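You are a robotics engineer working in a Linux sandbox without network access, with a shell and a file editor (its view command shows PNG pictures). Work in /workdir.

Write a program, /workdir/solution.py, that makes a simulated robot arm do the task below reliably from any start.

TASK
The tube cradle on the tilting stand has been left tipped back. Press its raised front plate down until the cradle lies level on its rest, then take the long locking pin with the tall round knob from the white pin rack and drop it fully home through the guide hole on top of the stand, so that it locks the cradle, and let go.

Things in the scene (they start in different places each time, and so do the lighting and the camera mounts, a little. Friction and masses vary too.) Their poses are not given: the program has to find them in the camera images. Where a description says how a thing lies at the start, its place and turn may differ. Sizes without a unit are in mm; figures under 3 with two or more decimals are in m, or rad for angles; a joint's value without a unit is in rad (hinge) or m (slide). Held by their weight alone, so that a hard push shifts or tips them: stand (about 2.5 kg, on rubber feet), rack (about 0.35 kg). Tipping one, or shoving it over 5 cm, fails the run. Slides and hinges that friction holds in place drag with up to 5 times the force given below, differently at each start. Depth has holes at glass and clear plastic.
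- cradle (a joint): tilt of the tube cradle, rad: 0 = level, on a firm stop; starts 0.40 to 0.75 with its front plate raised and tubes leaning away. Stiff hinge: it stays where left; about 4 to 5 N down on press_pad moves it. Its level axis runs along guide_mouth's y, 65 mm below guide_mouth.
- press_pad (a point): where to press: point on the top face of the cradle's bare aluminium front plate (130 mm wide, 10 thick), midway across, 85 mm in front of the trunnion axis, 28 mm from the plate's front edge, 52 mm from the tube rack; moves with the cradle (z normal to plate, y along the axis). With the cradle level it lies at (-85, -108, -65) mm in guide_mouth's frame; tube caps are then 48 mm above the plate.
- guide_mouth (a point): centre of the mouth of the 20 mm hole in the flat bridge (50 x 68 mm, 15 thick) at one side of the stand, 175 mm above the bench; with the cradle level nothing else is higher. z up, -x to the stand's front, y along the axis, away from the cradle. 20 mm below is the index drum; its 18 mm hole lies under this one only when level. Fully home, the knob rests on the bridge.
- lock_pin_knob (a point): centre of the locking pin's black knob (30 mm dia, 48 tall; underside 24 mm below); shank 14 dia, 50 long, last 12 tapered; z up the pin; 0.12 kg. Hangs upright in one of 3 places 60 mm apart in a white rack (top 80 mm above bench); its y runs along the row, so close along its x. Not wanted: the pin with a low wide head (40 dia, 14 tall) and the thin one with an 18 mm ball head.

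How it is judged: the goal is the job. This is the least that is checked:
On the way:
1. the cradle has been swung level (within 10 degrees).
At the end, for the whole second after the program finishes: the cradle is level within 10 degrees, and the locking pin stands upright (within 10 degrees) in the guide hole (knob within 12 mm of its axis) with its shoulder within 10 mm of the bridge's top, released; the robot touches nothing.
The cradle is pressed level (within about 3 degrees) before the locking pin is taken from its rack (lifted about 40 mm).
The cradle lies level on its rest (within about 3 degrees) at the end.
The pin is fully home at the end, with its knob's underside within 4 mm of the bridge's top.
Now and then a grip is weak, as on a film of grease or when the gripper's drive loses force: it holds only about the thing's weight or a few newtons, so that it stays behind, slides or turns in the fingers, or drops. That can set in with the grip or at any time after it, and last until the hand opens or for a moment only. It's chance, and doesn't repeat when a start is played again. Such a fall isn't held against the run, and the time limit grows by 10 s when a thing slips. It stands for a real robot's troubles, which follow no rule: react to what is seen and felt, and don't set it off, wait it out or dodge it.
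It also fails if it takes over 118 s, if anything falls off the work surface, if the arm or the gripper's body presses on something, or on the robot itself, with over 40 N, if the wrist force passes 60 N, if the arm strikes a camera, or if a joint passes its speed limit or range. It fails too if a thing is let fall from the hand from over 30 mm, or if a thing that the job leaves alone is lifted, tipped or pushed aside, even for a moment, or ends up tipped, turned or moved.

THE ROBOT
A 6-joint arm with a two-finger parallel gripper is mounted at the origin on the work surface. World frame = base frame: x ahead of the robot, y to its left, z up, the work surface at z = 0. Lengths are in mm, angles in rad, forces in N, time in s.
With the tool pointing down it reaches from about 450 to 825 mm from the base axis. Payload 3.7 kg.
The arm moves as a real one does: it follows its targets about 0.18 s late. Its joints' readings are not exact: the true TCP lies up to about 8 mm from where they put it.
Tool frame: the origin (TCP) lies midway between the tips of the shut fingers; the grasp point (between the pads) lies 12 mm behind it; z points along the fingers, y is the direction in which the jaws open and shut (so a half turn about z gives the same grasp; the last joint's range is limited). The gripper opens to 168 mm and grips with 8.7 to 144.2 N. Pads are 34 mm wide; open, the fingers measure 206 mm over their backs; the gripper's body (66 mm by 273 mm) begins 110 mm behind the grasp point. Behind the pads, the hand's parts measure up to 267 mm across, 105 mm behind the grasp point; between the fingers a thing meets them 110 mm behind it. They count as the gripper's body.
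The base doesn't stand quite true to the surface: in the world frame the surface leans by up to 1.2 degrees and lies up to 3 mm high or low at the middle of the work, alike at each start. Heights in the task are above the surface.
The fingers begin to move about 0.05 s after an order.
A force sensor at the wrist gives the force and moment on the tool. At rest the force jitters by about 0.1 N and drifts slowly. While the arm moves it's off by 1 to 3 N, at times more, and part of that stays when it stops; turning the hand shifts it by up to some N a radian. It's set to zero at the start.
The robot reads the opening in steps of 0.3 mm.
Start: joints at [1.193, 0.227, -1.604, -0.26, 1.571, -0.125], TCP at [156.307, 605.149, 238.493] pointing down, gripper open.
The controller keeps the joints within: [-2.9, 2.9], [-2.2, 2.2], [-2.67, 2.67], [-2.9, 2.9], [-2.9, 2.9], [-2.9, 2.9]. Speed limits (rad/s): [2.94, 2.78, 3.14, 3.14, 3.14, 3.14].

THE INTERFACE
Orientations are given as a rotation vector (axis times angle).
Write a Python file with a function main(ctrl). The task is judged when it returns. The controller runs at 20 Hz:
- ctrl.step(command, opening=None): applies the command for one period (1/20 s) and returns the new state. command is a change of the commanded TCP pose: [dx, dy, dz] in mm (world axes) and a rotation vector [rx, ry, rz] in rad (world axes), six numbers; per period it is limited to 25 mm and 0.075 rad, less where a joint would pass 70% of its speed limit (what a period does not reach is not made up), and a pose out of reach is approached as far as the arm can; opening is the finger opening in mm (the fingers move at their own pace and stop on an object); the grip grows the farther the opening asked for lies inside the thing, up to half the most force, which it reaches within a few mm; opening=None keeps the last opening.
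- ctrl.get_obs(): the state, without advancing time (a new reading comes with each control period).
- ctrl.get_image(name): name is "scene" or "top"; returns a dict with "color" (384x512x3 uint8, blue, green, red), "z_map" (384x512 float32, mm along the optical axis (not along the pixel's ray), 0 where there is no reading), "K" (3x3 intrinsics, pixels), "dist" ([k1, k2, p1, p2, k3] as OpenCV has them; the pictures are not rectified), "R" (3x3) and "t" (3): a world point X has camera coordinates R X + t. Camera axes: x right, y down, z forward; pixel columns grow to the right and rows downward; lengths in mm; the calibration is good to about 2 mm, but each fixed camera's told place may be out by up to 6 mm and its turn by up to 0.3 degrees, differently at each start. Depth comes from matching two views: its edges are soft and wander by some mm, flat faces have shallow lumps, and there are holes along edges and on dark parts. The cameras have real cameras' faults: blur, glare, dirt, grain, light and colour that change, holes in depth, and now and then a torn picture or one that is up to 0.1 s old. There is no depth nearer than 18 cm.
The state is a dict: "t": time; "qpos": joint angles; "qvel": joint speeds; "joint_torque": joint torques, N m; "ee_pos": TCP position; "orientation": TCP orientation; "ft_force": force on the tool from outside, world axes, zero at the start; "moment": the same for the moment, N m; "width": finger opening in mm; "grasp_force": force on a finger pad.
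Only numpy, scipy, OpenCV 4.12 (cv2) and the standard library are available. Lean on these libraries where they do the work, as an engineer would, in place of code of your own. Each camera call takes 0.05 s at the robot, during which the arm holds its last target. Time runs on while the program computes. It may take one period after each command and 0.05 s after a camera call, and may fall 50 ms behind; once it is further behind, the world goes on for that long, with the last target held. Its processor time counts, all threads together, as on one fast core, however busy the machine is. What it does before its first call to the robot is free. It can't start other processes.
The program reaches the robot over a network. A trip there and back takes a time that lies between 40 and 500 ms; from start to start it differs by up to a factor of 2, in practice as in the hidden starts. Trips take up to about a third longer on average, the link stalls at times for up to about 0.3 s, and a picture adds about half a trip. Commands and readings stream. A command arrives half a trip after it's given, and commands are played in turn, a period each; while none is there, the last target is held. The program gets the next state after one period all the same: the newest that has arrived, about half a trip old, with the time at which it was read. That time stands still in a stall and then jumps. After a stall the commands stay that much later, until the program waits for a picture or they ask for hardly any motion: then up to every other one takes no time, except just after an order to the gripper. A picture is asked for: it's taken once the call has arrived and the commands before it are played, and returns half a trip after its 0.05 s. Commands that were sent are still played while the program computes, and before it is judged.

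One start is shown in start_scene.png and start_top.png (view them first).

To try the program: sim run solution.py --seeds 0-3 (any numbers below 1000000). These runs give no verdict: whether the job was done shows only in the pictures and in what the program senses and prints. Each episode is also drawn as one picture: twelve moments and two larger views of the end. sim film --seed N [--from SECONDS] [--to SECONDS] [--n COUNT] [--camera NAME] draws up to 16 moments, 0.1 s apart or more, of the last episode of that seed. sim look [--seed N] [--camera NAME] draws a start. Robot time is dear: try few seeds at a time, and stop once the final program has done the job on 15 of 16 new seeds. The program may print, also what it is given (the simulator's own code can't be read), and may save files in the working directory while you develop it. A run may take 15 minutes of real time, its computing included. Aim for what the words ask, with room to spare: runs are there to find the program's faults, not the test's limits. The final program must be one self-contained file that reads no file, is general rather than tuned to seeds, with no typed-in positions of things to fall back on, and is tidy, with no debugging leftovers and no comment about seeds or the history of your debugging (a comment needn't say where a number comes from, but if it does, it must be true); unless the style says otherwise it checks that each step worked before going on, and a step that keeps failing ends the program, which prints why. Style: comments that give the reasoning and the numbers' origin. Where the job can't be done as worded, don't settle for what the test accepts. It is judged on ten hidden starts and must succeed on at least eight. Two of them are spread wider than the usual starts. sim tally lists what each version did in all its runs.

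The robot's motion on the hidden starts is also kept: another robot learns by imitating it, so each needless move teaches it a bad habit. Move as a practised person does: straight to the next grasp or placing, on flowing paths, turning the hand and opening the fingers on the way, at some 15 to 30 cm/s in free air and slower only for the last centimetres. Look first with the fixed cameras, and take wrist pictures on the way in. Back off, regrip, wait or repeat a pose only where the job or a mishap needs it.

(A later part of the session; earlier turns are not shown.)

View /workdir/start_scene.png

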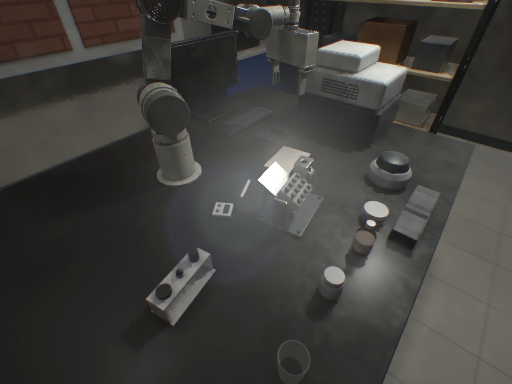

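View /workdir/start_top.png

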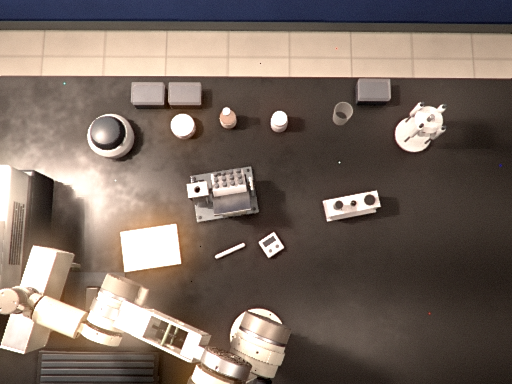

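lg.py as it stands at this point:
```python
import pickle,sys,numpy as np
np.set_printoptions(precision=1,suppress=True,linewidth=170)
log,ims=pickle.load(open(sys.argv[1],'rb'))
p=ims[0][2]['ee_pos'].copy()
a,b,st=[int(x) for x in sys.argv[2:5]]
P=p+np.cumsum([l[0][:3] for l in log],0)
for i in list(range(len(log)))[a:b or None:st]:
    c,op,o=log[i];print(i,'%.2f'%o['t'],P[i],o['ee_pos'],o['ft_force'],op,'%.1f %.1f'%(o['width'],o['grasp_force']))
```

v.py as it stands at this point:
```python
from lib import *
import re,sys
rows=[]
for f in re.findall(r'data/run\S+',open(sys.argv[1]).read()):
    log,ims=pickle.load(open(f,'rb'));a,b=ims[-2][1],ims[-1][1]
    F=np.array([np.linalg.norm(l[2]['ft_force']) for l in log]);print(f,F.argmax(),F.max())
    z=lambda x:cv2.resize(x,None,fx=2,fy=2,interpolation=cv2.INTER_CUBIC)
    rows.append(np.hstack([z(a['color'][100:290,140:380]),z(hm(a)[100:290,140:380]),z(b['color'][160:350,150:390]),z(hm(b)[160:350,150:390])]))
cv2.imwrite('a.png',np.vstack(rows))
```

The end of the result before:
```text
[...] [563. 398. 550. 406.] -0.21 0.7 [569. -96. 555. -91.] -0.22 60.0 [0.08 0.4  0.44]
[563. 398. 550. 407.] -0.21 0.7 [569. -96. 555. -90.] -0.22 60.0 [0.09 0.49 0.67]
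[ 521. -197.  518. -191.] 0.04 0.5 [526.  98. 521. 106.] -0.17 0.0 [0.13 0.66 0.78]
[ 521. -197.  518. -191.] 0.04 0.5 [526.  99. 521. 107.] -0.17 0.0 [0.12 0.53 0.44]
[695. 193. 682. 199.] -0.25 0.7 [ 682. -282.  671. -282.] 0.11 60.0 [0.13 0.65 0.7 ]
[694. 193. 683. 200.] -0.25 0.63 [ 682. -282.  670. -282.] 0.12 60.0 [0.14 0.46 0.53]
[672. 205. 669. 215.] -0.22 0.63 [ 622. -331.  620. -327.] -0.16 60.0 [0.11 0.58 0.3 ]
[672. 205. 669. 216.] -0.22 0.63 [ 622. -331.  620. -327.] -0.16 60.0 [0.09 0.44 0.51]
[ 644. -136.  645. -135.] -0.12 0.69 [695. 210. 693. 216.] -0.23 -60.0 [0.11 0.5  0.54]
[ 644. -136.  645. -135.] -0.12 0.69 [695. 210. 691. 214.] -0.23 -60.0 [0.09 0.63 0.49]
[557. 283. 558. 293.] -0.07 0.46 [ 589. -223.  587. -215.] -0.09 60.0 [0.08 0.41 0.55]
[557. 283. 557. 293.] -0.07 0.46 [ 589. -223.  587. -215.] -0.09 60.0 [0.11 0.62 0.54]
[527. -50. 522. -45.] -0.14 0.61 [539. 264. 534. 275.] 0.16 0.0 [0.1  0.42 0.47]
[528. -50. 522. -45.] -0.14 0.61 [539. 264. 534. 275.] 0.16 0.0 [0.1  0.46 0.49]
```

```bash
cd /workdir; cat > mk.py <<'E'
import sys
s=open('solution.py').read();rec=open('rec.txt').read()
trace='''
def _tr(cls,name):
    f=getattr(cls,name)
    def g(self,*a,**k):
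        r=f(self,*a,**k);st=(self if cls is Arm else self.arm).state
        print('  %.1f %s -> %s'%(st['t'],name,r),st['ee_pos'].round(1),'F',st['ft_force'].round(1),'grip %.0f'%st['grasp_force']);return r
    setattr(cls,name,g)
for n in 'survey press take_from_rack take_lying lower find_pin set_down'.split(): _tr(Job,n)
'''
inj=lambda cond:'''
_step=Arm.step;_st=dict(on=0,p0=None)
def step(self,pos=None,rot=None,opening=None):
    if _st['on']==0 and self.state['grasp_force']>55 and _st['p0'] is None: _st['p0']=self.pos.copy()
    if _st['on']==0 and _st['p0'] is not None and (%s): _st['on']=1;opening=31.5
    _step(self,pos,rot,opening)
Arm.step=step
'''%cond
M=dict(dev='',stay=inj("self.pos[2]>_st['p0'][2]+5"),
 drop=inj("np.linalg.norm((self.pos-_st['p0'])[:2])>%s"%(sys.argv[1] if len(sys.argv)>1 else 90)),
 miss='''
_lower=Job.lower
Job.lower=lambda self,m,o:_lower(self,m+[0,11,0],o)
''')
for k,v in M.items(): open('t_%s.py'%k,'w').write(s+v+trace+rec)
E
python3 mk.py; sim run t_drop.py --seeds 10-13 | tee drop2.log; sim run t_stay.py --seeds 14; sim run t_miss.py --seeds 15-16
```

```text
seed 10: ran (43.16 s, 1.09 s of it while the program computed)
  peaks (forces smoothed over 0.04 s; joint_speed as a share of its limit): {'wrist_N': 28.41, 'joint_speed': 0.35}
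  printed:
      1.2 survey -> None [156.2 605.  238. ] F [ 0.   0.  -0.1] grip 0
      7.6 press -> None [455.3 264.2 108.4] F [-12.7  -3.9  15.1] grip 7
      12.7 take_from_rack -> True [ 486.2 -115.7   93.3] F [-0.2 -0.2 -1.3] grip 72
    the pin has slipped out of the fingers
      18.2 find_pin -> Sighting(xy=array([[554.18449527, 100.96927277],
           [550.44012952, 112.29152996]]), yaw=np.float64(4.1887902047863905)) [416.4 374.8 282. ] F [-0.2 -0.6 -0.5] grip 0
      22.9 set_down -> None [553.  101.4  17.3] F [-0.3 -0.2 -0.2] grip 0
      29.4 set_down -> None [ 612.6 -147.8   20.5] F [ 0.  -0.1 -1.6] grip 70
      32.3 take_lying -> True [ 611.3 -147.8   11.2] F [-0.5 -0.4 -1.9] grip 72
      40.0 lower -> True [553.3 355.  204.2] F [-1.4 -5.  10.9] grip 11
      41.7 find_pin -> home [553.5 354.7 285.9] F [-0.4 -0.5 -0.2] grip 0
    done: the cradle is level and the pin is home
    data/run_220048_25592.pkl
seed 11: ran (22.92 s, 1.72 s of it while the program computed)
  peaks (forces smoothed over 0.04 s; joint_speed as a share of its limit): {'wrist_N': 25.08, 'joint_speed': 0.27}
  printed:
      1.1 survey -> None [156.2 605.  238. ] F [0.1 0.1 0. ] grip 0
      8.2 press -> None [446.8 273.2 108.5] F [-11.7  -2.5  14. ] grip 7
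      13.5 take_from_rack -> True [ 509.9 -191.7   92.9] F [ 0.1 -0.2 -1. ] grip 72
    the pin has slipped out of the fingers
    gave up: the pin is not home, nor in the rack, nor to be seen lying on the bench
    data/run_220006_25594.pkl
seed 12: stopped at 51.08 s: the force at the wrist passed 60 N (51.08 s, 1.56 s of it while the program computed)
  peaks (forces smoothed over 0.04 s; joint_speed as a share of its limit): {'wrist_N': 60.8, 'joint_speed': 0.29}
  printed:
      1.0 survey -> None [156.2 605.  238. ] F [-0.2  0.1 -0. ] grip 0
      10.2 press -> None [ 417.7 -284.2  109.7] F [-7.6  2.9  9.5] grip 5
      15.8 take_from_rack -> True [501.6 235.6  92.3] F [-0.8  0.2 -1.1] grip 72
    the pin has slipped out of the fingers
      22.1 find_pin -> Sighting(xy=array([[608.26912396,  -1.49954268],
           [607.7763882 ,  -3.62323076]]), yaw=np.float64(0.9075712110370513)) [335.3 448.8 283.2] F [-0.3  0.   0.3] grip 0
      31.6 set_down -> None [605.7  -8.1  13.3] F [-0.4 -0.1  0.3] grip 0
      42.4 set_down -> None [578.3 -46.2  14. ] F [-1.1  0.1 -0.7] grip 71
      44.7 take_lying -> True [577.4 -44.4  11.6] F [-0.9  0.6 -1.5] grip 71
    data/run_220062_25596.pkl
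seed 13: stopped at 26.77 s: the force at the wrist passed 60 N (26.77 s, 1.72 s of it while the program computed)
  peaks (forces smoothed over 0.04 s; joint_speed as a share of its limit): {'wrist_N': 60.41, 'joint_speed': 0.31}
  printed:
      1.3 survey -> None [156.2 605.  238. ] F [ 0.1  0.1 -0.1] grip 0
      9.6 press -> None [ 396.  -159.1  110.2] F [-13.    4.5  17.3] grip 9
      15.2 take_from_rack -> True [535.7 242.3  91.7] F [ 0.5  1.2 -0.8] grip 72
    the pin has slipped out of the fingers
      22.2 find_pin -> Sighting(xy=array([[530.51605451,  52.43540127],
           [518.71716497,  54.06330308]]), yaw=np.float64(4.4505895925855405)) [361.5 427.9 283.5] F [ 0.7 -0.1  0.4] grip 0
    data/run_220016_25600.pkl
seed 10 drawn, picture: /workdir/pics/film_35_10.png
seed 11 drawn, picture: /workdir/pics/film_35_11.png
seed 12 drawn, picture: /workdir/pics/film_35_12.png
seed 13 drawn, picture: /workdir/pics/film_35_13.png
4 run
seed 14: ran (29.41 s, 0.44 s of it while the program computed)
  peaks (forces smoothed over 0.04 s; joint_speed as a share of its limit): {'wrist_N': 23.96, 'joint_speed': 0.27}
  printed:
      0.9 survey -> None [156.2 605.  238. ] F [ 0.2 -0.   0. ] grip 0
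      10.2 press -> None [ 482.  -329.7  108.3] F [-12.6   5.4  15. ] grip 7
      14.9 take_from_rack -> True [576.7  26.7  91.3] F [ 0.1 -0.  -1.1] grip 72
    the pin has slipped out of the fingers
      16.9 find_pin -> rack [575.2  17.2 287. ] F [-0.1 -0.5  0.8] grip 0
      20.2 take_from_rack -> True [576.3  26.7  91.2] F [ 0.1  0.3 -1. ] grip 72
      26.4 lower -> True [ 535.1 -210.3  187. ] F [-1.3  0.8  5.8] grip 14
      27.9 find_pin -> home [ 534.8 -210.2  286.4] F [-0.3  0.3 -0. ] grip 0
    done: the cradle is level and the pin is home
    data/run_220119_29669.pkl
seed 14 drawn, picture: /workdir/pics/film_36_14.png
1 run
seed 15: ran (31.29 s, 1.02 s of it while the program computed)
  peaks (forces smoothed over 0.04 s; joint_speed as a share of its limit): {'wrist_N': 57.18, 'joint_speed': 0.26}
  printed:
      1.1 survey -> None [156.2 605.  238. ] F [-0.1  0.1 -0.1] grip 0
      8.0 press -> None [429.3 194.8 109.2] F [-9.7 -1.6 11.9] grip 6
      13.3 take_from_rack -> True [ 497.9 -236.6   93.1] F [ 0.2 -0.8 -0.6] grip 68
      20.8 lower -> False [535.3 295.6 235. ] F [ 0.2 -0.4 -0.6] grip 20
    the pin's tip met the bridge: trying beside that spot
      24.3 lower -> False [534.1 300.5 235. ] F [-0.2  0.3 -0.7] grip 20
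    the pin's tip met the bridge: trying beside that spot
      28.1 lower -> True [530.5 286.5 180.2] F [-7.3 -9.5  8.8] grip 18
      29.8 find_pin -> home [530.2 288.3 286.2] F [ 0.1 -0.3  0.8] grip 0
    done: the cradle is level and the pin is home
    data/run_220188_30804.pkl
seed 16: stopped at 20.74 s: the force at the wrist passed 60 N (20.74 s, 0.88 s of it while the program computed)
  peaks (forces smoothed over 0.04 s; joint_speed as a share of its limit): {'wrist_N': 60.41, 'joint_speed': 0.23}
  printed:
      1.0 survey -> None [156.2 605.  238. ] F [0.2 0.1 0. ] grip 0
      10.4 press -> None [ 550.3 -239.7  107.2] F [-9.7  3.  11.6] grip 6
      15.5 take_from_rack -> True [622.1 204.5  90.2] F [-0.3 -0.4 -0.9] grip 72
    data/run_220166_30805.pkl
seed 15 drawn, picture: /workdir/pics/film_38_15.png
seed 16 drawn, picture: /workdir/pics/film_38_16.png
2 run
```

```bash
cd /workdir; echo miss16; python3 lg.py data/run_220166_30805.pkl -45 0 2; echo miss15; python3 lg.py data/run_220188_30804.pkl 275 345 2;echo d12; python3 lg.py data/run_220062_25596.pkl -40 0 3; echo d13;python3 lg.py data/run_220016_25600.pkl -40 0 3; sim film --seed 13 --from 23 --to 26.7 --n 8; sim film --seed 12 --from 30 --to 51 --n 16
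```

View /workdir/pics/film_35_11.png

View /workdir/pics/film_35_12.png

View /workdir/pics/film_35_13.png

```text
miss16
282 17.12 [631.4 -65.2 278.1] [626.7  98.8 274.6] [-1.3  0.3 -0.6] None 28.9 71.8
284 17.22 [632.4 -93.  276.7] [627.5  73.6 278.8] [-0.1  0.3  0.3] None 28.9 71.8
286 17.33 [ 633.2 -115.9  274.6] [628.6  41.1 281.2] [ 0.4 -0.2 -0.6] None 28.9 71.8
288 17.43 [ 633.8 -131.6  271.8] [629.3  15.4 281.5] [ 0.4  0.7 -1.5] None 28.9 71.8
290 17.52 [ 634.1 -139.9  268. ] [630.2 -10.2 282. ] [ 0.2 -0.4 -0.6] None 28.9 71.8
292 17.65 [ 634.1 -140.4  264.6] [631.5 -47.5 281.8] [ 1.3  0.5 -0.8] None 28.9 71.8
294 17.77 [ 634.1 -140.4  264.6] [632.4 -81.9 280. ] [ 0.5 -0.5 -0.3] None 28.9 71.8
296 19.06 [ 634.2 -139.9  263.9] [ 634.2 -140.2  265.2] [-0.2 -0.1 -0.9] 29.3 28.9 71.8
298 19.15 [ 634.6 -136.6  257.9] [ 634.2 -140.2  265.1] [-0.2 -0.  -0.8] 29.3 28.9 71.8
300 19.26 [ 635.1 -132.3  250.5] [ 634.2 -140.2  265.1] [-0.3 -0.3 -0.9] 29.3 28.9 71.8
302 19.36 [ 635.5 -129.3  245.2] [ 634.2 -140.2  265.1] [-0.  -0.1 -0.9] 29.3 28.9 71.8
304 19.43 [ 635.8 -127.1  241.4] [ 634.2 -140.2  265.1] [-0.1  0.1 -0.5] 29.3 29.5 18.8
306 19.53 [ 635.9 -126.6  238.5] [ 634.5 -140.1  263.9] [ 0.4 -1.   0.3] 29.3 29.8 14.9
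308 19.67 [ 635.9 -126.6  236. ] [ 634.7 -137.1  258.1] [-0.5 -0.4 -0.2] 29.3 29.8 14.8
310 19.74 [ 635.9 -126.6  233.5] [ 634.9 -134.2  253.6] [ 0.2 -0.4 -0.7] 29.3 29.8 14.8
312 19.85 [ 635.9 -126.6  231. ] [ 635.2 -130.2  247.2] [ 0.3  0.3 -1.7] 29.3 29.8 14.8
314 19.90 [ 635.9 -126.6  228.5] [ 635.4 -128.7  244.9] [ 0.1  0.2 -1.5] 29.3 29.8 14.8
316 20.06 [ 635.9 -126.6  225.9] [ 635.9 -126.6  239.8] [ 0.6  0.5 -1.3] 29.3 29.8 14.8
318 20.13 [ 635.9 -126.6  222.6] [ 636.  -126.5  238. ] [ 0.5 -0.5 -0.7] 29.3 29.8 14.8
320 20.26 [ 635.9 -126.6  217.8] [ 636.2 -126.6  235.1] [-1.5  0.1  9.6] 29.3 29.8 15.4
322 20.34 [ 635.9 -126.6  217.8] [ 637.3 -127.   234.8] [-4.  -0.7 18. ] None 29.8 16.8
324 20.45 [ 635.9 -126.6  217.8] [ 638.4 -127.7  234.4] [-6.4 -1.2 29. ] None 29.8 18.8
326 20.53 [ 635.9 -126.6  217.8] [ 639.3 -128.2  233.9] [-6.4 -2.  37.2] None 29.8 22.1
miss15
275 18.57 [530.3 291.3 222.2] [530.5 291.4 238.7] [-0.2  0.1 -0.7] 29.3 29.8 14.0
277 18.67 [530.3 291.3 216.9] [530.6 291.5 236.5] [-1.  -0.4  6.3] 29.3 29.8 14.1
279 18.78 [530.3 291.3 216.9] [532.2 292.3 236. ] [-3.5 -0.3 20.7] None 29.8 14.8
281 18.83 [530.3 291.3 216.9] [532.7 292.6 235.8] [-3.5  0.1 24.8] None 29.8 15.8
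283 18.98 [530.3 291.3 216.9] [534.2 293.6 234.9] [-4.7  0.  38.8] None 29.8 20.9
285 19.08 [530.3 291.3 216.9] [535.5 294.5 233.8] [-5.3  1.7 49. ] None 29.8 26.4
287 19.18 [530.3 291.3 216.9] [536.5 295.5 232. ] [-5.3  2.5 58.5] None 30.1 31.2
289 19.23 [530.3 291.3 216.9] [536.6 295.8 230.8] [-5.7  2.9 56.9] None 30.1 30.8
291 19.32 [530.3 291.3 216.9] [536.2 295.7 228.8] [-5.8  3.6 51.7] None 30.1 28.1
293 19.48 [530.3 291.3 216.9] [535.4 295.4 226.9] [-5.5  3.1 48.2] None 29.8 25.1
295 19.57 [530.3 291.3 216.9] [535.4 295.4 226.9] [-6.   3.1 48.4] None 29.8 25.5
297 19.68 [531.1 292.  219.8] [535.4 295.4 226.9] [-6.1  3.1 48.6] None 29.8 25.6
299 19.76 [533.5 293.9 228.3] [535.4 295.4 226.9] [-6.1  3.2 48.7] None 29.8 25.6
301 19.88 [535.2 295.3 234.1] [535.4 295.4 226.9] [-6.1  3.2 48.5] None 29.8 25.6
303 19.97 [535.4 295.4 234.9] [535.4 295.4 226.9] [-6.   3.1 48.7] None 29.8 25.6
305 20.07 [535.4 295.4 234.9] [535.4 295.4 226.9] [-6.1  3.2 48.4] None 29.8 25.6
307 20.16 [535.4 295.4 234.9] [535.2 295.4 227. ] [-3.9  2.6 40.5] None 29.8 23.5
309 20.28 [535.4 295.4 234.9] [534.1 294.5 228.2] [0.7 0.5 4.9] None 29.8 20.0
311 20.38 [535.4 295.4 234.9] [533.7 294.7 230. ] [-0.4  0.3 -1.7] None 29.8 20.5
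313 20.47 [535.4 295.4 234.9] [534.8 295.4 232.9] [ 0.7  0.2 -0.2] None 29.8 20.5
315 20.57 [535.4 295.4 234.9] [535.2 295.6 234.3] [-0.  -0.3 -0.5] None 29.8 20.5
317 20.66 [535.4 295.4 234.9] [535.2 295.6 234.6] [-0.2 -0.5 -0.5] None 29.8 20.5
319 20.77 [535.4 295.4 234.9] [535.3 295.6 234.9] [ 0.1 -0.5 -0.5] None 29.8 20.5
321 20.88 [534.8 295.8 234.6] [535.4 295.6 235.1] [ 0.1 -0.4 -0.6] None 29.8 20.5
323 20.98 [532.7 297.1 233.7] [535.4 295.6 235.2] [-0.  -0.5 -0.7] None 29.8 20.5
325 21.06 [530.9 298.2 232.9] [535.4 295.6 235.2] [-0.  -0.6 -0.7] None 29.8 20.5
327 21.18 [530.9 298.2 231.4] [535.5 295.6 235.2] [-0.2 -0.7 -0.7] None 29.8 20.5
329 21.23 [530.9 298.2 230.3] [535.5 295.6 235.2] [-0.2 -0.6 -1. ] None 29.8 20.5
331 21.31 [530.9 298.2 229.3] [535.5 295.6 235.2] [-0.1 -0.5 -0.8] None 29.8 20.5
333 21.45 [530.9 298.2 228.3] [534.6 296.4 234.9] [ 0.4 -0.2 -0.7] None 29.8 20.5
335 21.56 [530.9 298.2 227.3] [532.6 297.5 233.9] [-0.   0.1 -0.8] None 29.8 20.5
337 21.68 [530.9 298.2 226.3] [531.3 298.4 233. ] [-0.4 -0.2 -0.6] None 29.8 20.5
339 21.77 [530.9 298.2 225.3] [531.1 298.5 232.1] [-0.5  0.1 -0.9] None 29.8 20.5
341 21.87 [530.9 298.2 224.3] [531.1 298.5 231.4] [-0.3  0.2 -0.8] None 29.8 20.5
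343 21.98 [530.9 298.2 223.3] [531.  298.5 230. ] [-0.2  0.  -0.7] None 29.8 20.5
d12
839 47.62 [ 515.8 -186.8  286.5] [555.3 -94.5 288.1] [-0.9  0.2 -0. ] None 28.6 72.1
842 47.73 [ 512.8 -193.7  278.7] [ 550.8 -104.7  292.1] [-0.3  0.9 -0.5] None 28.6 72.1
845 47.93 [ 512.8 -193.7  277.8] [ 540.1 -128.2  294. ] [-1.5  0.5 -0.8] None 28.6 72.1
848 49.38 [ 512.6 -193.5  274.3] [ 512.8 -193.5  278.3] [-0.6  0.3 -0.5] 29.3 28.6 72.1
851 49.42 [ 512.2 -192.8  262. ] [ 512.8 -193.5  278.3] [-0.5  0.4 -0.5] 29.3 28.6 72.1
854 49.66 [ 511.9 -192.4  254.6] [ 512.8 -193.5  278.3] [-0.5  0.6 -0.5] 29.3 28.6 72.1
857 49.77 [ 511.9 -192.3  250.3] [ 512.8 -193.5  278.3] [-0.5  0.4 -0.5] 29.3 28.6 72.1
860 49.97 [ 511.9 -192.3  246.6] [ 513.1 -193.7  275.7] [-0.8 -0.3  0.6] 29.3 29.5 9.4
863 50.13 [ 511.9 -192.3  242.8] [ 512.2 -192.6  264.4] [-1.   0.4 -1.8] 29.3 29.5 9.4
866 50.27 [ 511.9 -192.3  239. ] [ 511.8 -192.2  257. ] [-1.  -0.  -1.5] 29.3 29.5 9.4
869 50.40 [ 511.9 -192.3  233.5] [ 511.9 -192.3  252.6] [-0.4  0.3 -1.2] 29.3 29.5 9.4
872 50.54 [ 511.9 -192.3  225.3] [ 512.  -192.3  249. ] [-0.2  0.2 -0.9] 29.3 29.5 9.4
875 50.70 [ 511.9 -192.3  219.8] [ 513.6 -192.6  246.8] [-3.3 -1.2 16.6] None 29.5 10.1
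878 50.88 [ 511.9 -192.3  219.8] [ 516.3 -193.3  245.3] [-3.8 -3.  35. ] None 29.8 17.6
d13
354 24.53 [516.5  63.1 236.7] [450.4 220.6 284.2] [ 0.4  0.1 -0.2] 44.0 43.9 0.0
357 24.73 [522.8  48.2 208.4] [465.1 184.9 282.2] [ 0.8 -0.9  0.3] 44.0 43.9 0.0
360 24.85 [523.9  45.7 171.3] [475.2 161.4 280.3] [0.2 0.2 0.9] 44.0 43.9 0.0
363 25.02 [523.9  45.7 129.2] [489.3 128.6 273.8] [0.  1.  0.6] 44.0 43.9 0.0
366 25.13 [523.9  45.7  92. ] [500.  104.  265.7] [0.6 0.5 1.7] 44.0 43.9 0.0
369 25.30 [523.9  45.7  66.4] [514.5  70.1 244.4] [ 1.2 -0.9  1.4] 44.0 43.9 0.0
372 25.47 [523.9  45.7  49. ] [522.7  50.  213.8] [ 1.2 -2.2  0.9] 44.0 43.9 0.0
375 25.57 [523.9  45.7  37.1] [525.   45.8 191.4] [ 0.  -1.1  0.3] 44.0 43.9 0.0
378 25.77 [523.9  45.7  28.9] [525.8  44.7 135.5] [1.  0.5 0.6] 44.0 43.9 0.0
381 25.88 [523.9  45.7  22.6] [524.9  44.7 107.1] [ 0.2  0.4 -0.8] 44.0 43.9 0.0
384 26.06 [523.9  45.7  17.4] [523.9  44.7  72.7] [-0.2 -0.5 -1.3] 44.0 43.9 0.0
387 26.18 [523.9  45.7  13.1] [523.9  44.7  56.4] [ 0.3  0.1 -0.9] 44.0 43.9 0.0
390 26.37 [523.9  45.7   9.6] [524.   44.7  40.3] [ 0.4  0.2 -0.5] 44.0 43.9 0.0
393 26.52 [523.9  45.7   6.7] [524.3  44.7  31.5] [0.8 0.4 0.1] 44.0 43.9 0.0
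picture: /workdir/pics/part_0_13.png
picture: /workdir/pics/part_1_12.png
```

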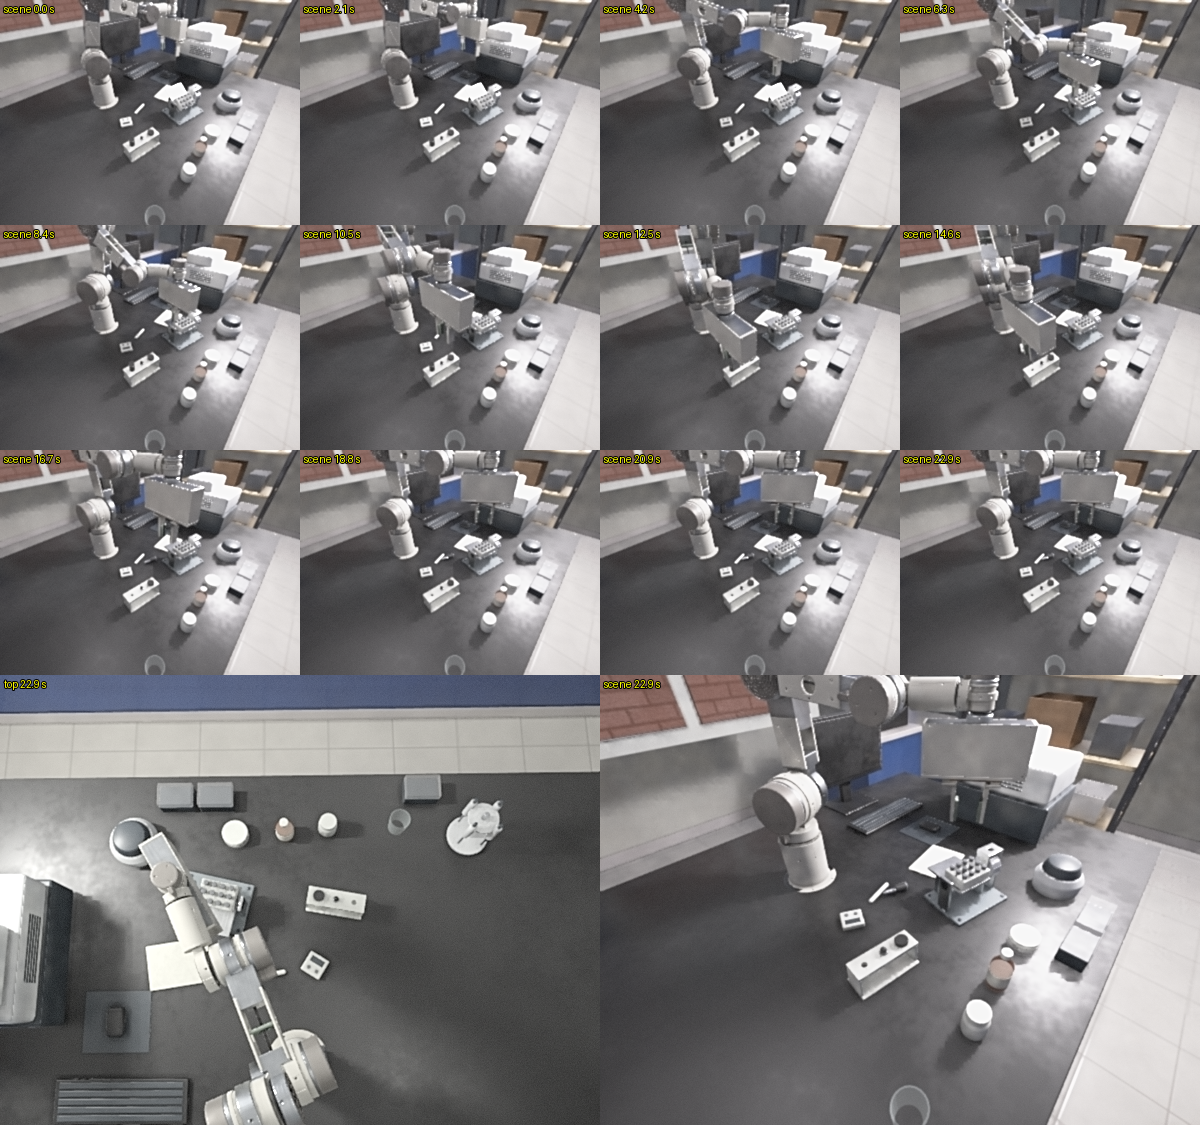

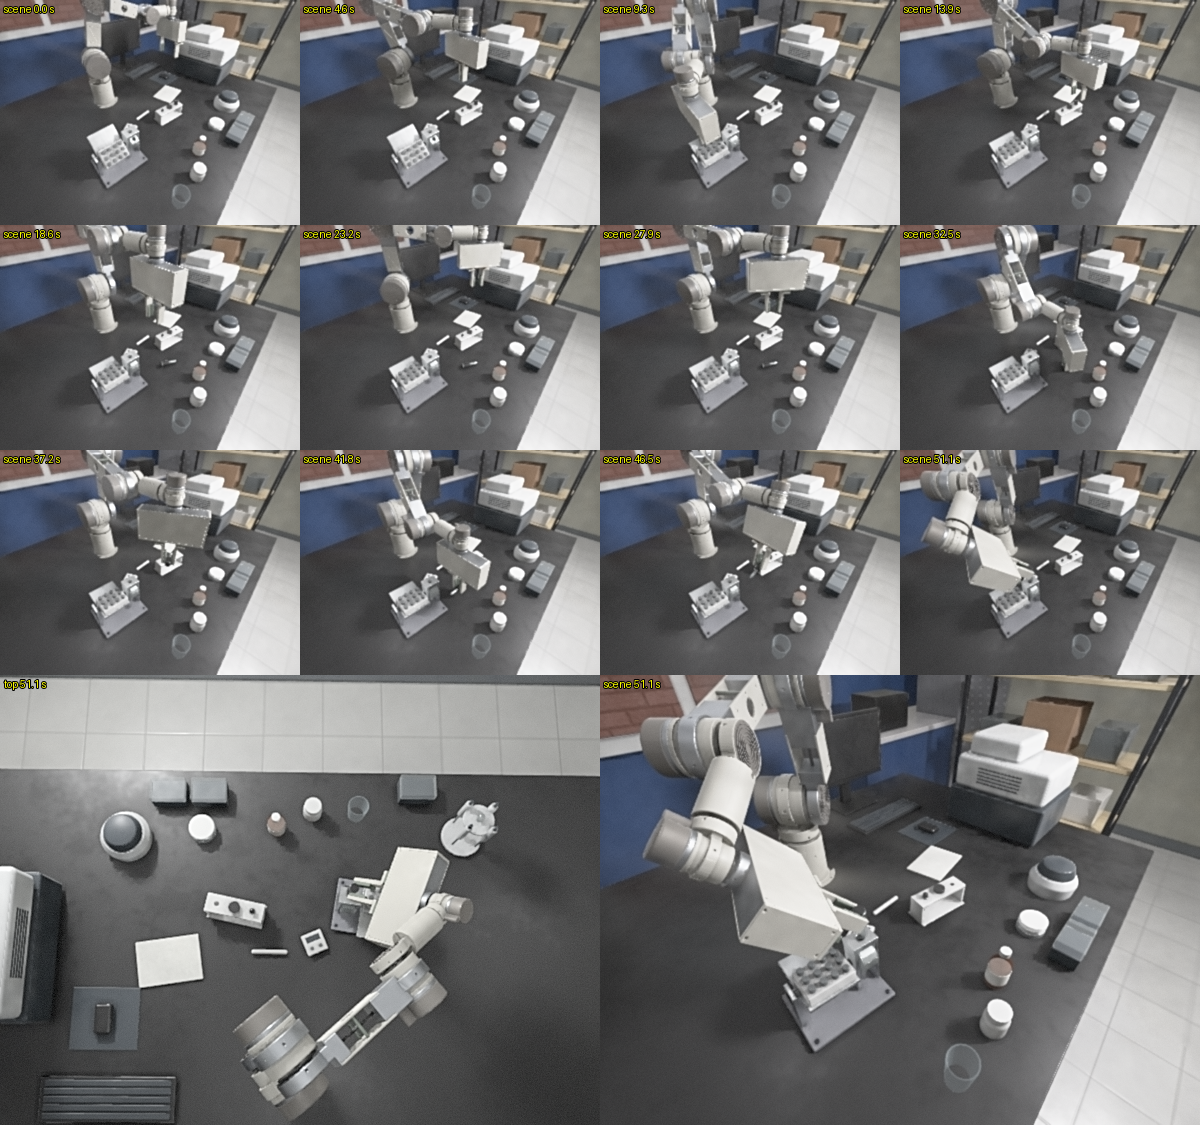

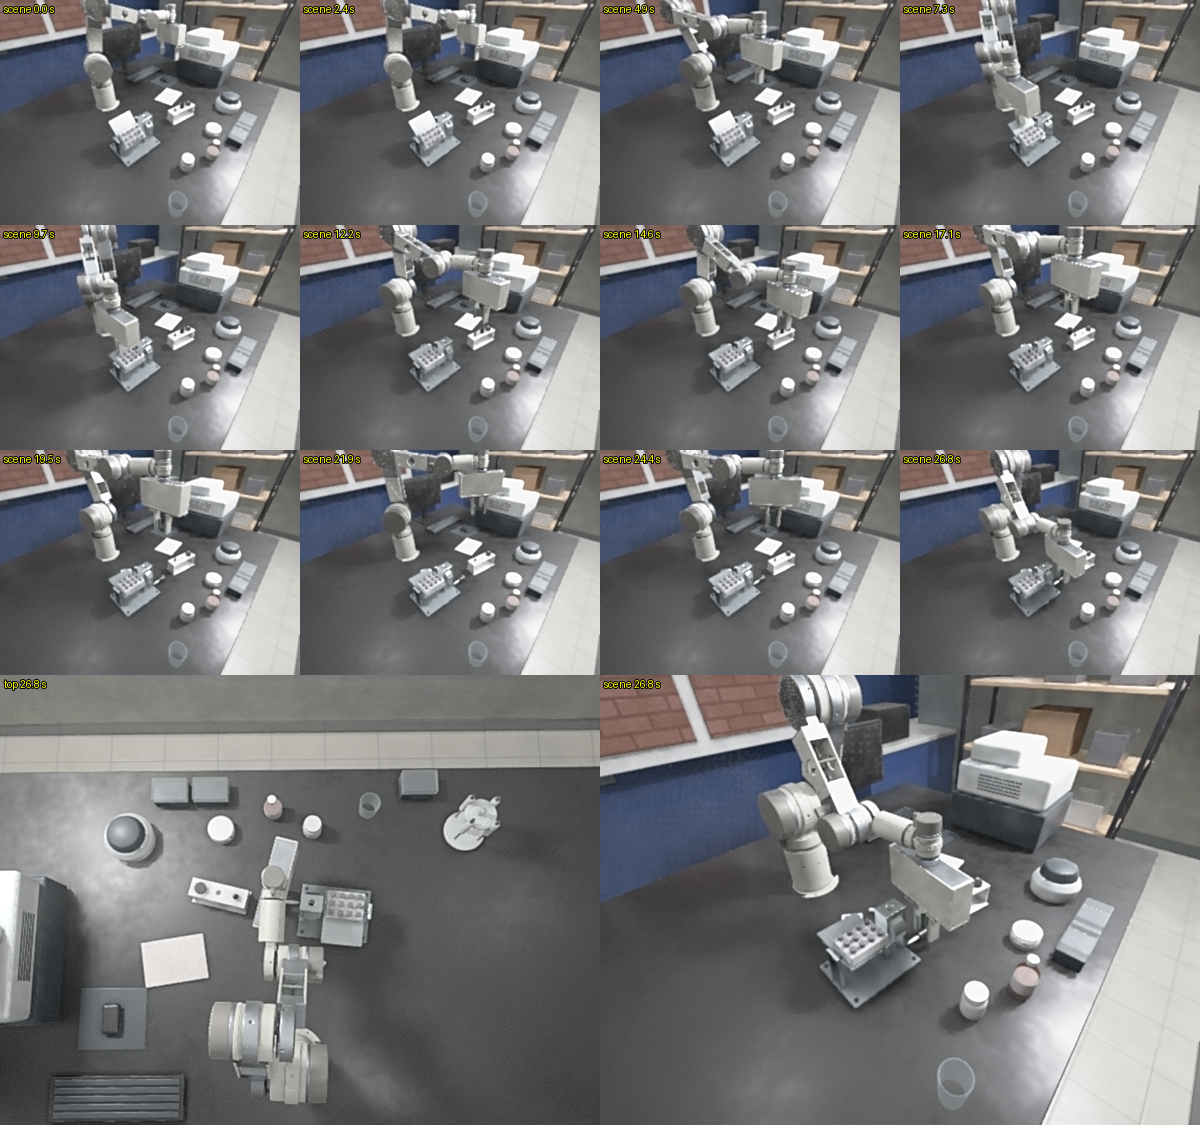

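```bash
cd /workdir; cat > v.py <<'E'
import pickle,numpy as np,cv2,solution as S
from scipy.spatial.transform import Rotation
np.set_printoptions(precision=1,suppress=True)
def crop(im,c,K,pts=(),n=440):
    a=cv2.warpAffine(cv2.undistort(im['color'],im['K'],np.array(im['dist'])),np.array([[K,0,n/2-c[0]*K],[0,K,n/2-c[1]*K]]),(n,n),flags=cv2.INTER_CUBIC)
    for x in (np.reshape(pts,(-1,2))-c)*K+n/2: cv2.circle(a,tuple(np.rint(x).astype(int)),1,(0,0,255),-1)
    return a
T=[]
for f,ks in (('data/run_220048_25592.pkl',(-3,-2)),('data/run_220062_25596.pkl',(-2,-1))):
    log,ims=pickle.load(open(f,'rb'));print([S.View(im,o).hand_error() for n,im,o,i in ims[:4]])
    for k in ks:
        n,im,o,i=ims[k];v=S.View(im,o);e=v.hand_error();print(n,e);e=np.zeros(3) if e is None else e
        R=Rotation.from_rotvec(o['orientation']).as_matrix();p=o['ee_pos']+e
        E=np.concatenate([S.box_edges(R.T@(v.eye-p),*S.BODY)@R.T+p,S.outline(S.arc_points(S.CAP_R,np.arange(16)*np.pi/8,S.CAP_Z))@R.T+p,S.cylinder_edges(v.eye,p,15,-24,24),S.cylinder_edges(v.eye,p,7,-72,-24)])
        T.append(np.vstack([crop(im,v.project(p-R[:,2]*170),2.6,v.project(E)),crop(im,v.project(p-[0,0,40]),6,v.project(E))]))
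log,ims=pickle.load(open('data/run_220016_25600.pkl','rb'));row=[]
for k,xy in ((-3,(518.7,54)),(-2,(518.7,54)),(-1,(530.5,52.4)),(1,(530.5,52.4))):
    n,im,o,i=ims[k];v=S.View(im,o);q=S.place((0,0,15),*xy,0);row.append(crop(im,v.project(q),5,v.project(S.lying_pin_edges(v.eye,q,4.45))))
cv2.imwrite('a.png',np.vstack([np.hstack(T),np.hstack(row)]))
E
python3 v.py
```

View /workdir/a.png

```text
[array([2.6, 3.3, 6.7]), array([-0.4,  3.6,  1.7]), array([1.6, 7.3, 6.1]), array([2.2, 1.4, 0.3])]
scene [-0.7  3.9 10.5]
top [2.1 3.3 1.2]
[array([0.7, 0.4, 0. ]), array([1.9, 5.6, 2.6]), array([ 2.1,  0.2, -1.8]), array([3.1, 7. , 1.8])]
scene [1.  4.3 1. ]
top [ 3.9  4.5 -0.6]
```

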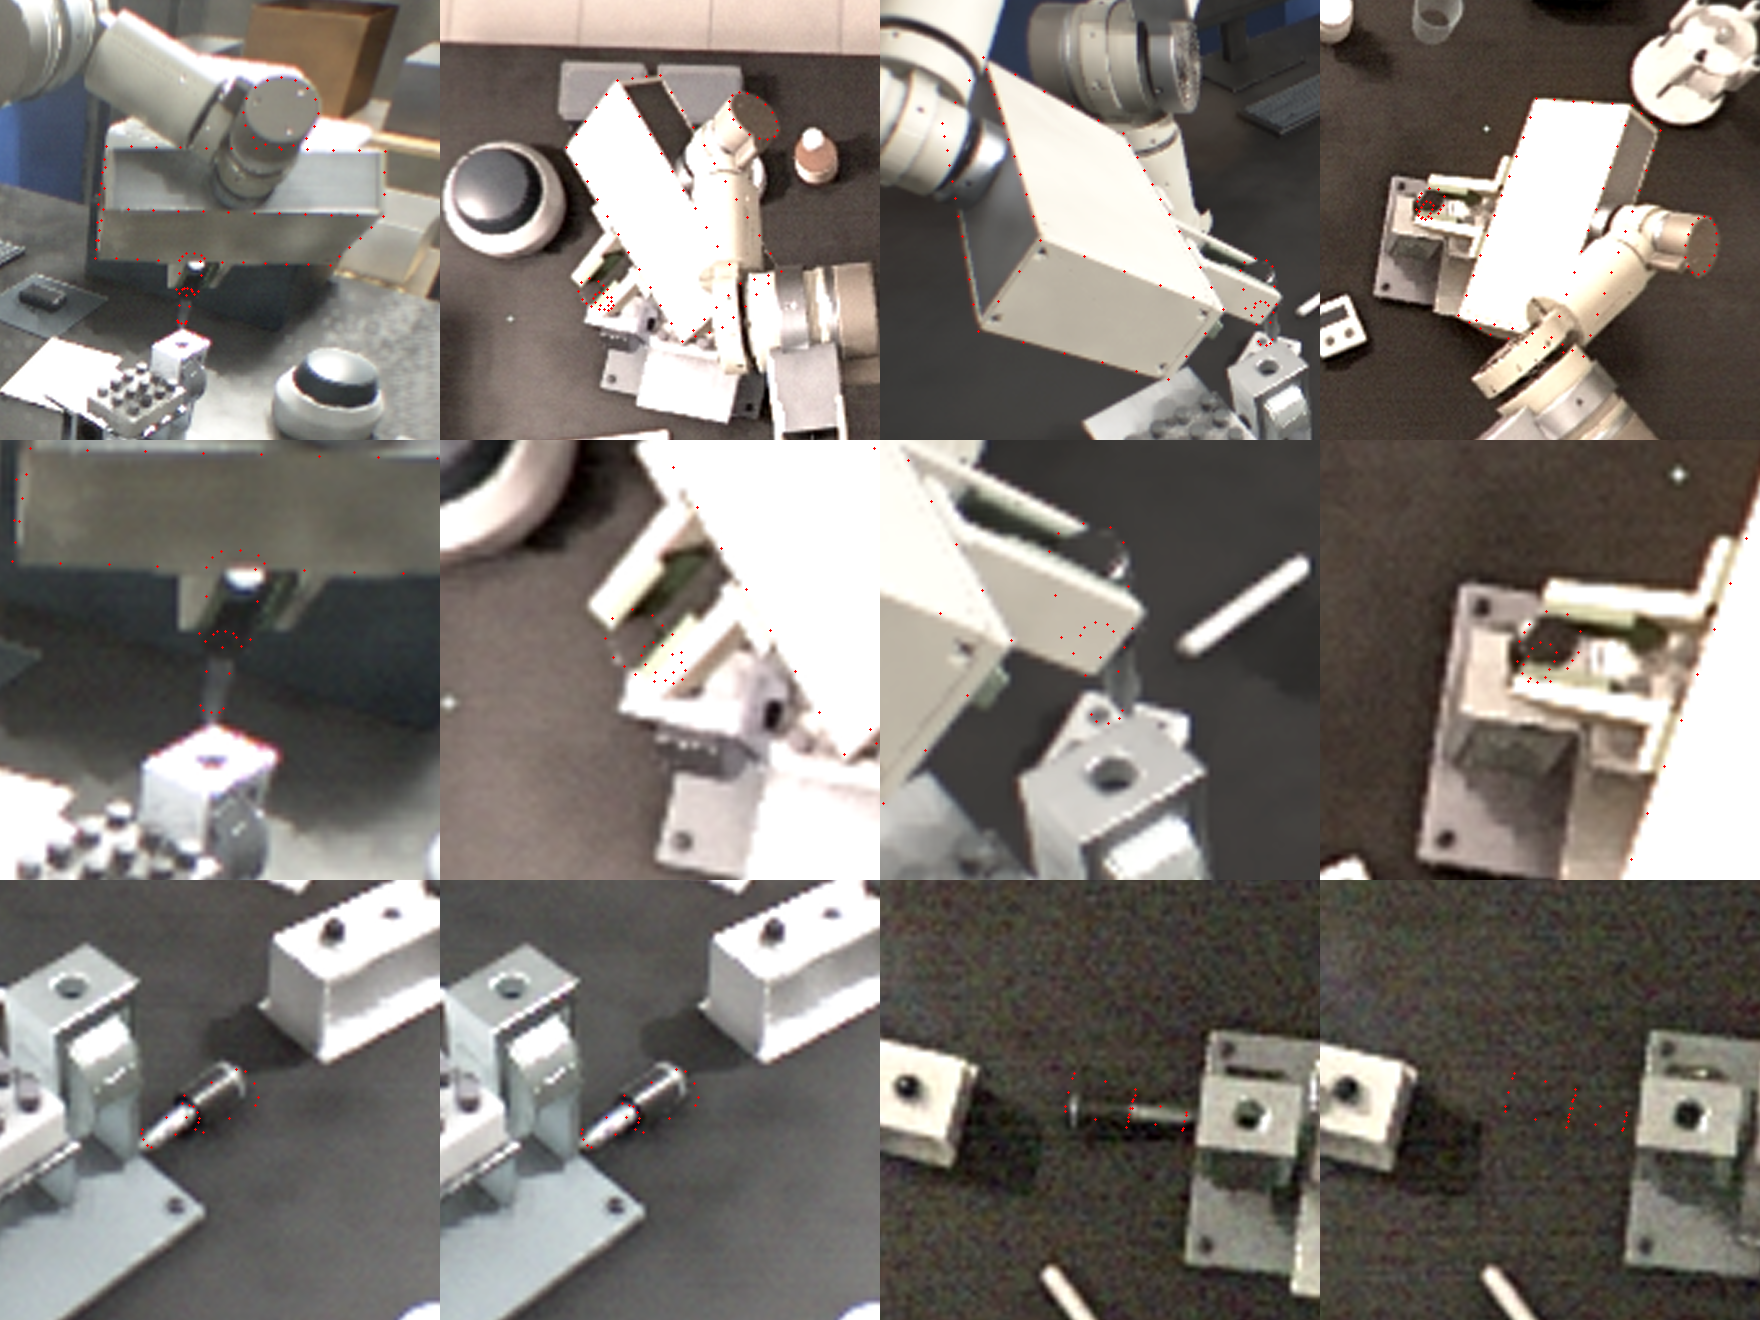

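```bash
cd /workdir; cat > v.py <<'E'
import pickle,numpy as np,cv2,solution as S,re
np.set_printoptions(precision=1,suppress=True,linewidth=170)
def edges(eye,c,yaw,p):
    ax=S.heading(yaw)*np.cos(p)-S.UP*np.sin(p);c=c+S.UP*(24*np.sin(p)+15*np.cos(p)-15)
    return np.concatenate([S.cylinder_edges(eye,c,15,-24,24,ax),S.cylinder_edges(eye,c,7,24,66,ax)])
D=[('run_219426_21665',[(567,35.4),(566,41)],1.9,(4,5)),('run_219429_21667',[(548,98),(548,104)],4.31,(4,5)),('run_219437_21672',[(554.5,12),(543.5,9)],1.83,(4,5)),
('run_220048_25592',[(554,101),(550,112)],4.19,(6,5)),('run_220062_25596',[(608,-1.5),(608,-3.6)],.9,(6,5)),('run_220016_25600',[(530,52),(519,54)],4.5,(6,5))]
T=[]
for f,xy,y0,ks in D:
    log,ims=pickle.load(open('data/%s.pkl'%f,'rb'));V=[S.View(*ims[k][1:3]) for k in ks];R=[]
    for p in np.arange(-.07,.36,.07):
        b=[]
        for y in y0+np.arange(-.3,.31,.04):
            r=[v.best_shift(edges(v.eye,S.place((0,0,15),*q,0),y,p),S.shift_grid(12,1.5)) for v,q in zip(V,xy)];b.append((r[0][0]+r[1][0],y,p,r[0][1],r[1][1]))
        R.append(max(b,key=lambda x:x[0]))
    print(f,np.array([r[0] for r in R]),[round(r[1],2) for r in R]);b=R[4];row=[]
    for v,q,k,sh in zip(V,xy,ks,b[3:]):
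        im=ims[k][1];uv=v.project(edges(v.eye,S.place((0,0,15),*q,0),b[1],b[2])+sh);cc=uv.reshape(-1,2).mean(0);K=7
        a=cv2.warpAffine(cv2.undistort(im['color'],im['K'],np.array(im['dist'])),np.array([[K,0,160-cc[0]*K],[0,K,160-cc[1]*K]]),(320,320),flags=cv2.INTER_CUBIC)
        for x in ((uv-cc)*K+160).reshape(-1,2): cv2.circle(a,tuple(np.rint(x).astype(int)),2,(0,0,255),-1)
        row.append(a)
    T.append(np.vstack(row))
cv2.imwrite('a.png',np.hstack(T))
E
python3 v.py
```

View /workdir/a.png

```text
run_219426_21665 [585.8 581.8 574.7 564.2 554.3 552.5 543.1] [np.float64(1.92), np.float64(1.92), np.float64(1.92), np.float64(1.92), np.float64(1.8), np.float64(1.8), np.float64(1.8)]
run_219429_21667 [642.5 644.4 643.2 641.3 631.6 624.2 628.4] [np.float64(4.37), np.float64(4.33), np.float64(4.33), np.float64(4.29), np.float64(4.25), np.float64(4.45), np.float64(4.41)]
run_219437_21672 [671.4 656.2 643.3 641.9 636.6 624.6 607.8] [np.float64(1.85), np.float64(1.81), np.float64(1.89), np.float64(1.81), np.float64(1.85), np.float64(1.93), np.float64(1.93)]
run_220048_25592 [549.3 556.9 560.2 558.4 550.5 547.6 546.3] [np.float64(4.13), np.float64(4.17), np.float64(4.17), np.float64(4.17), np.float64(4.21), np.float64(4.21), np.float64(4.21)]
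run_220062_25596 [704.9 696.9 693.4 684.8 678.3 668.6 651.2] [np.float64(0.92), np.float64(0.92), np.float64(0.88), np.float64(0.88), np.float64(1.12), np.float64(1.12), np.float64(1.08)]
run_220016_25600 [625.5 632.5 629.8 620.7 621.3 622.2 624.1] [np.float64(4.48), np.float64(4.44), np.float64(4.44), np.float64(4.4), np.float64(4.52), np.float64(4.52), np.float64(4.56)]
```

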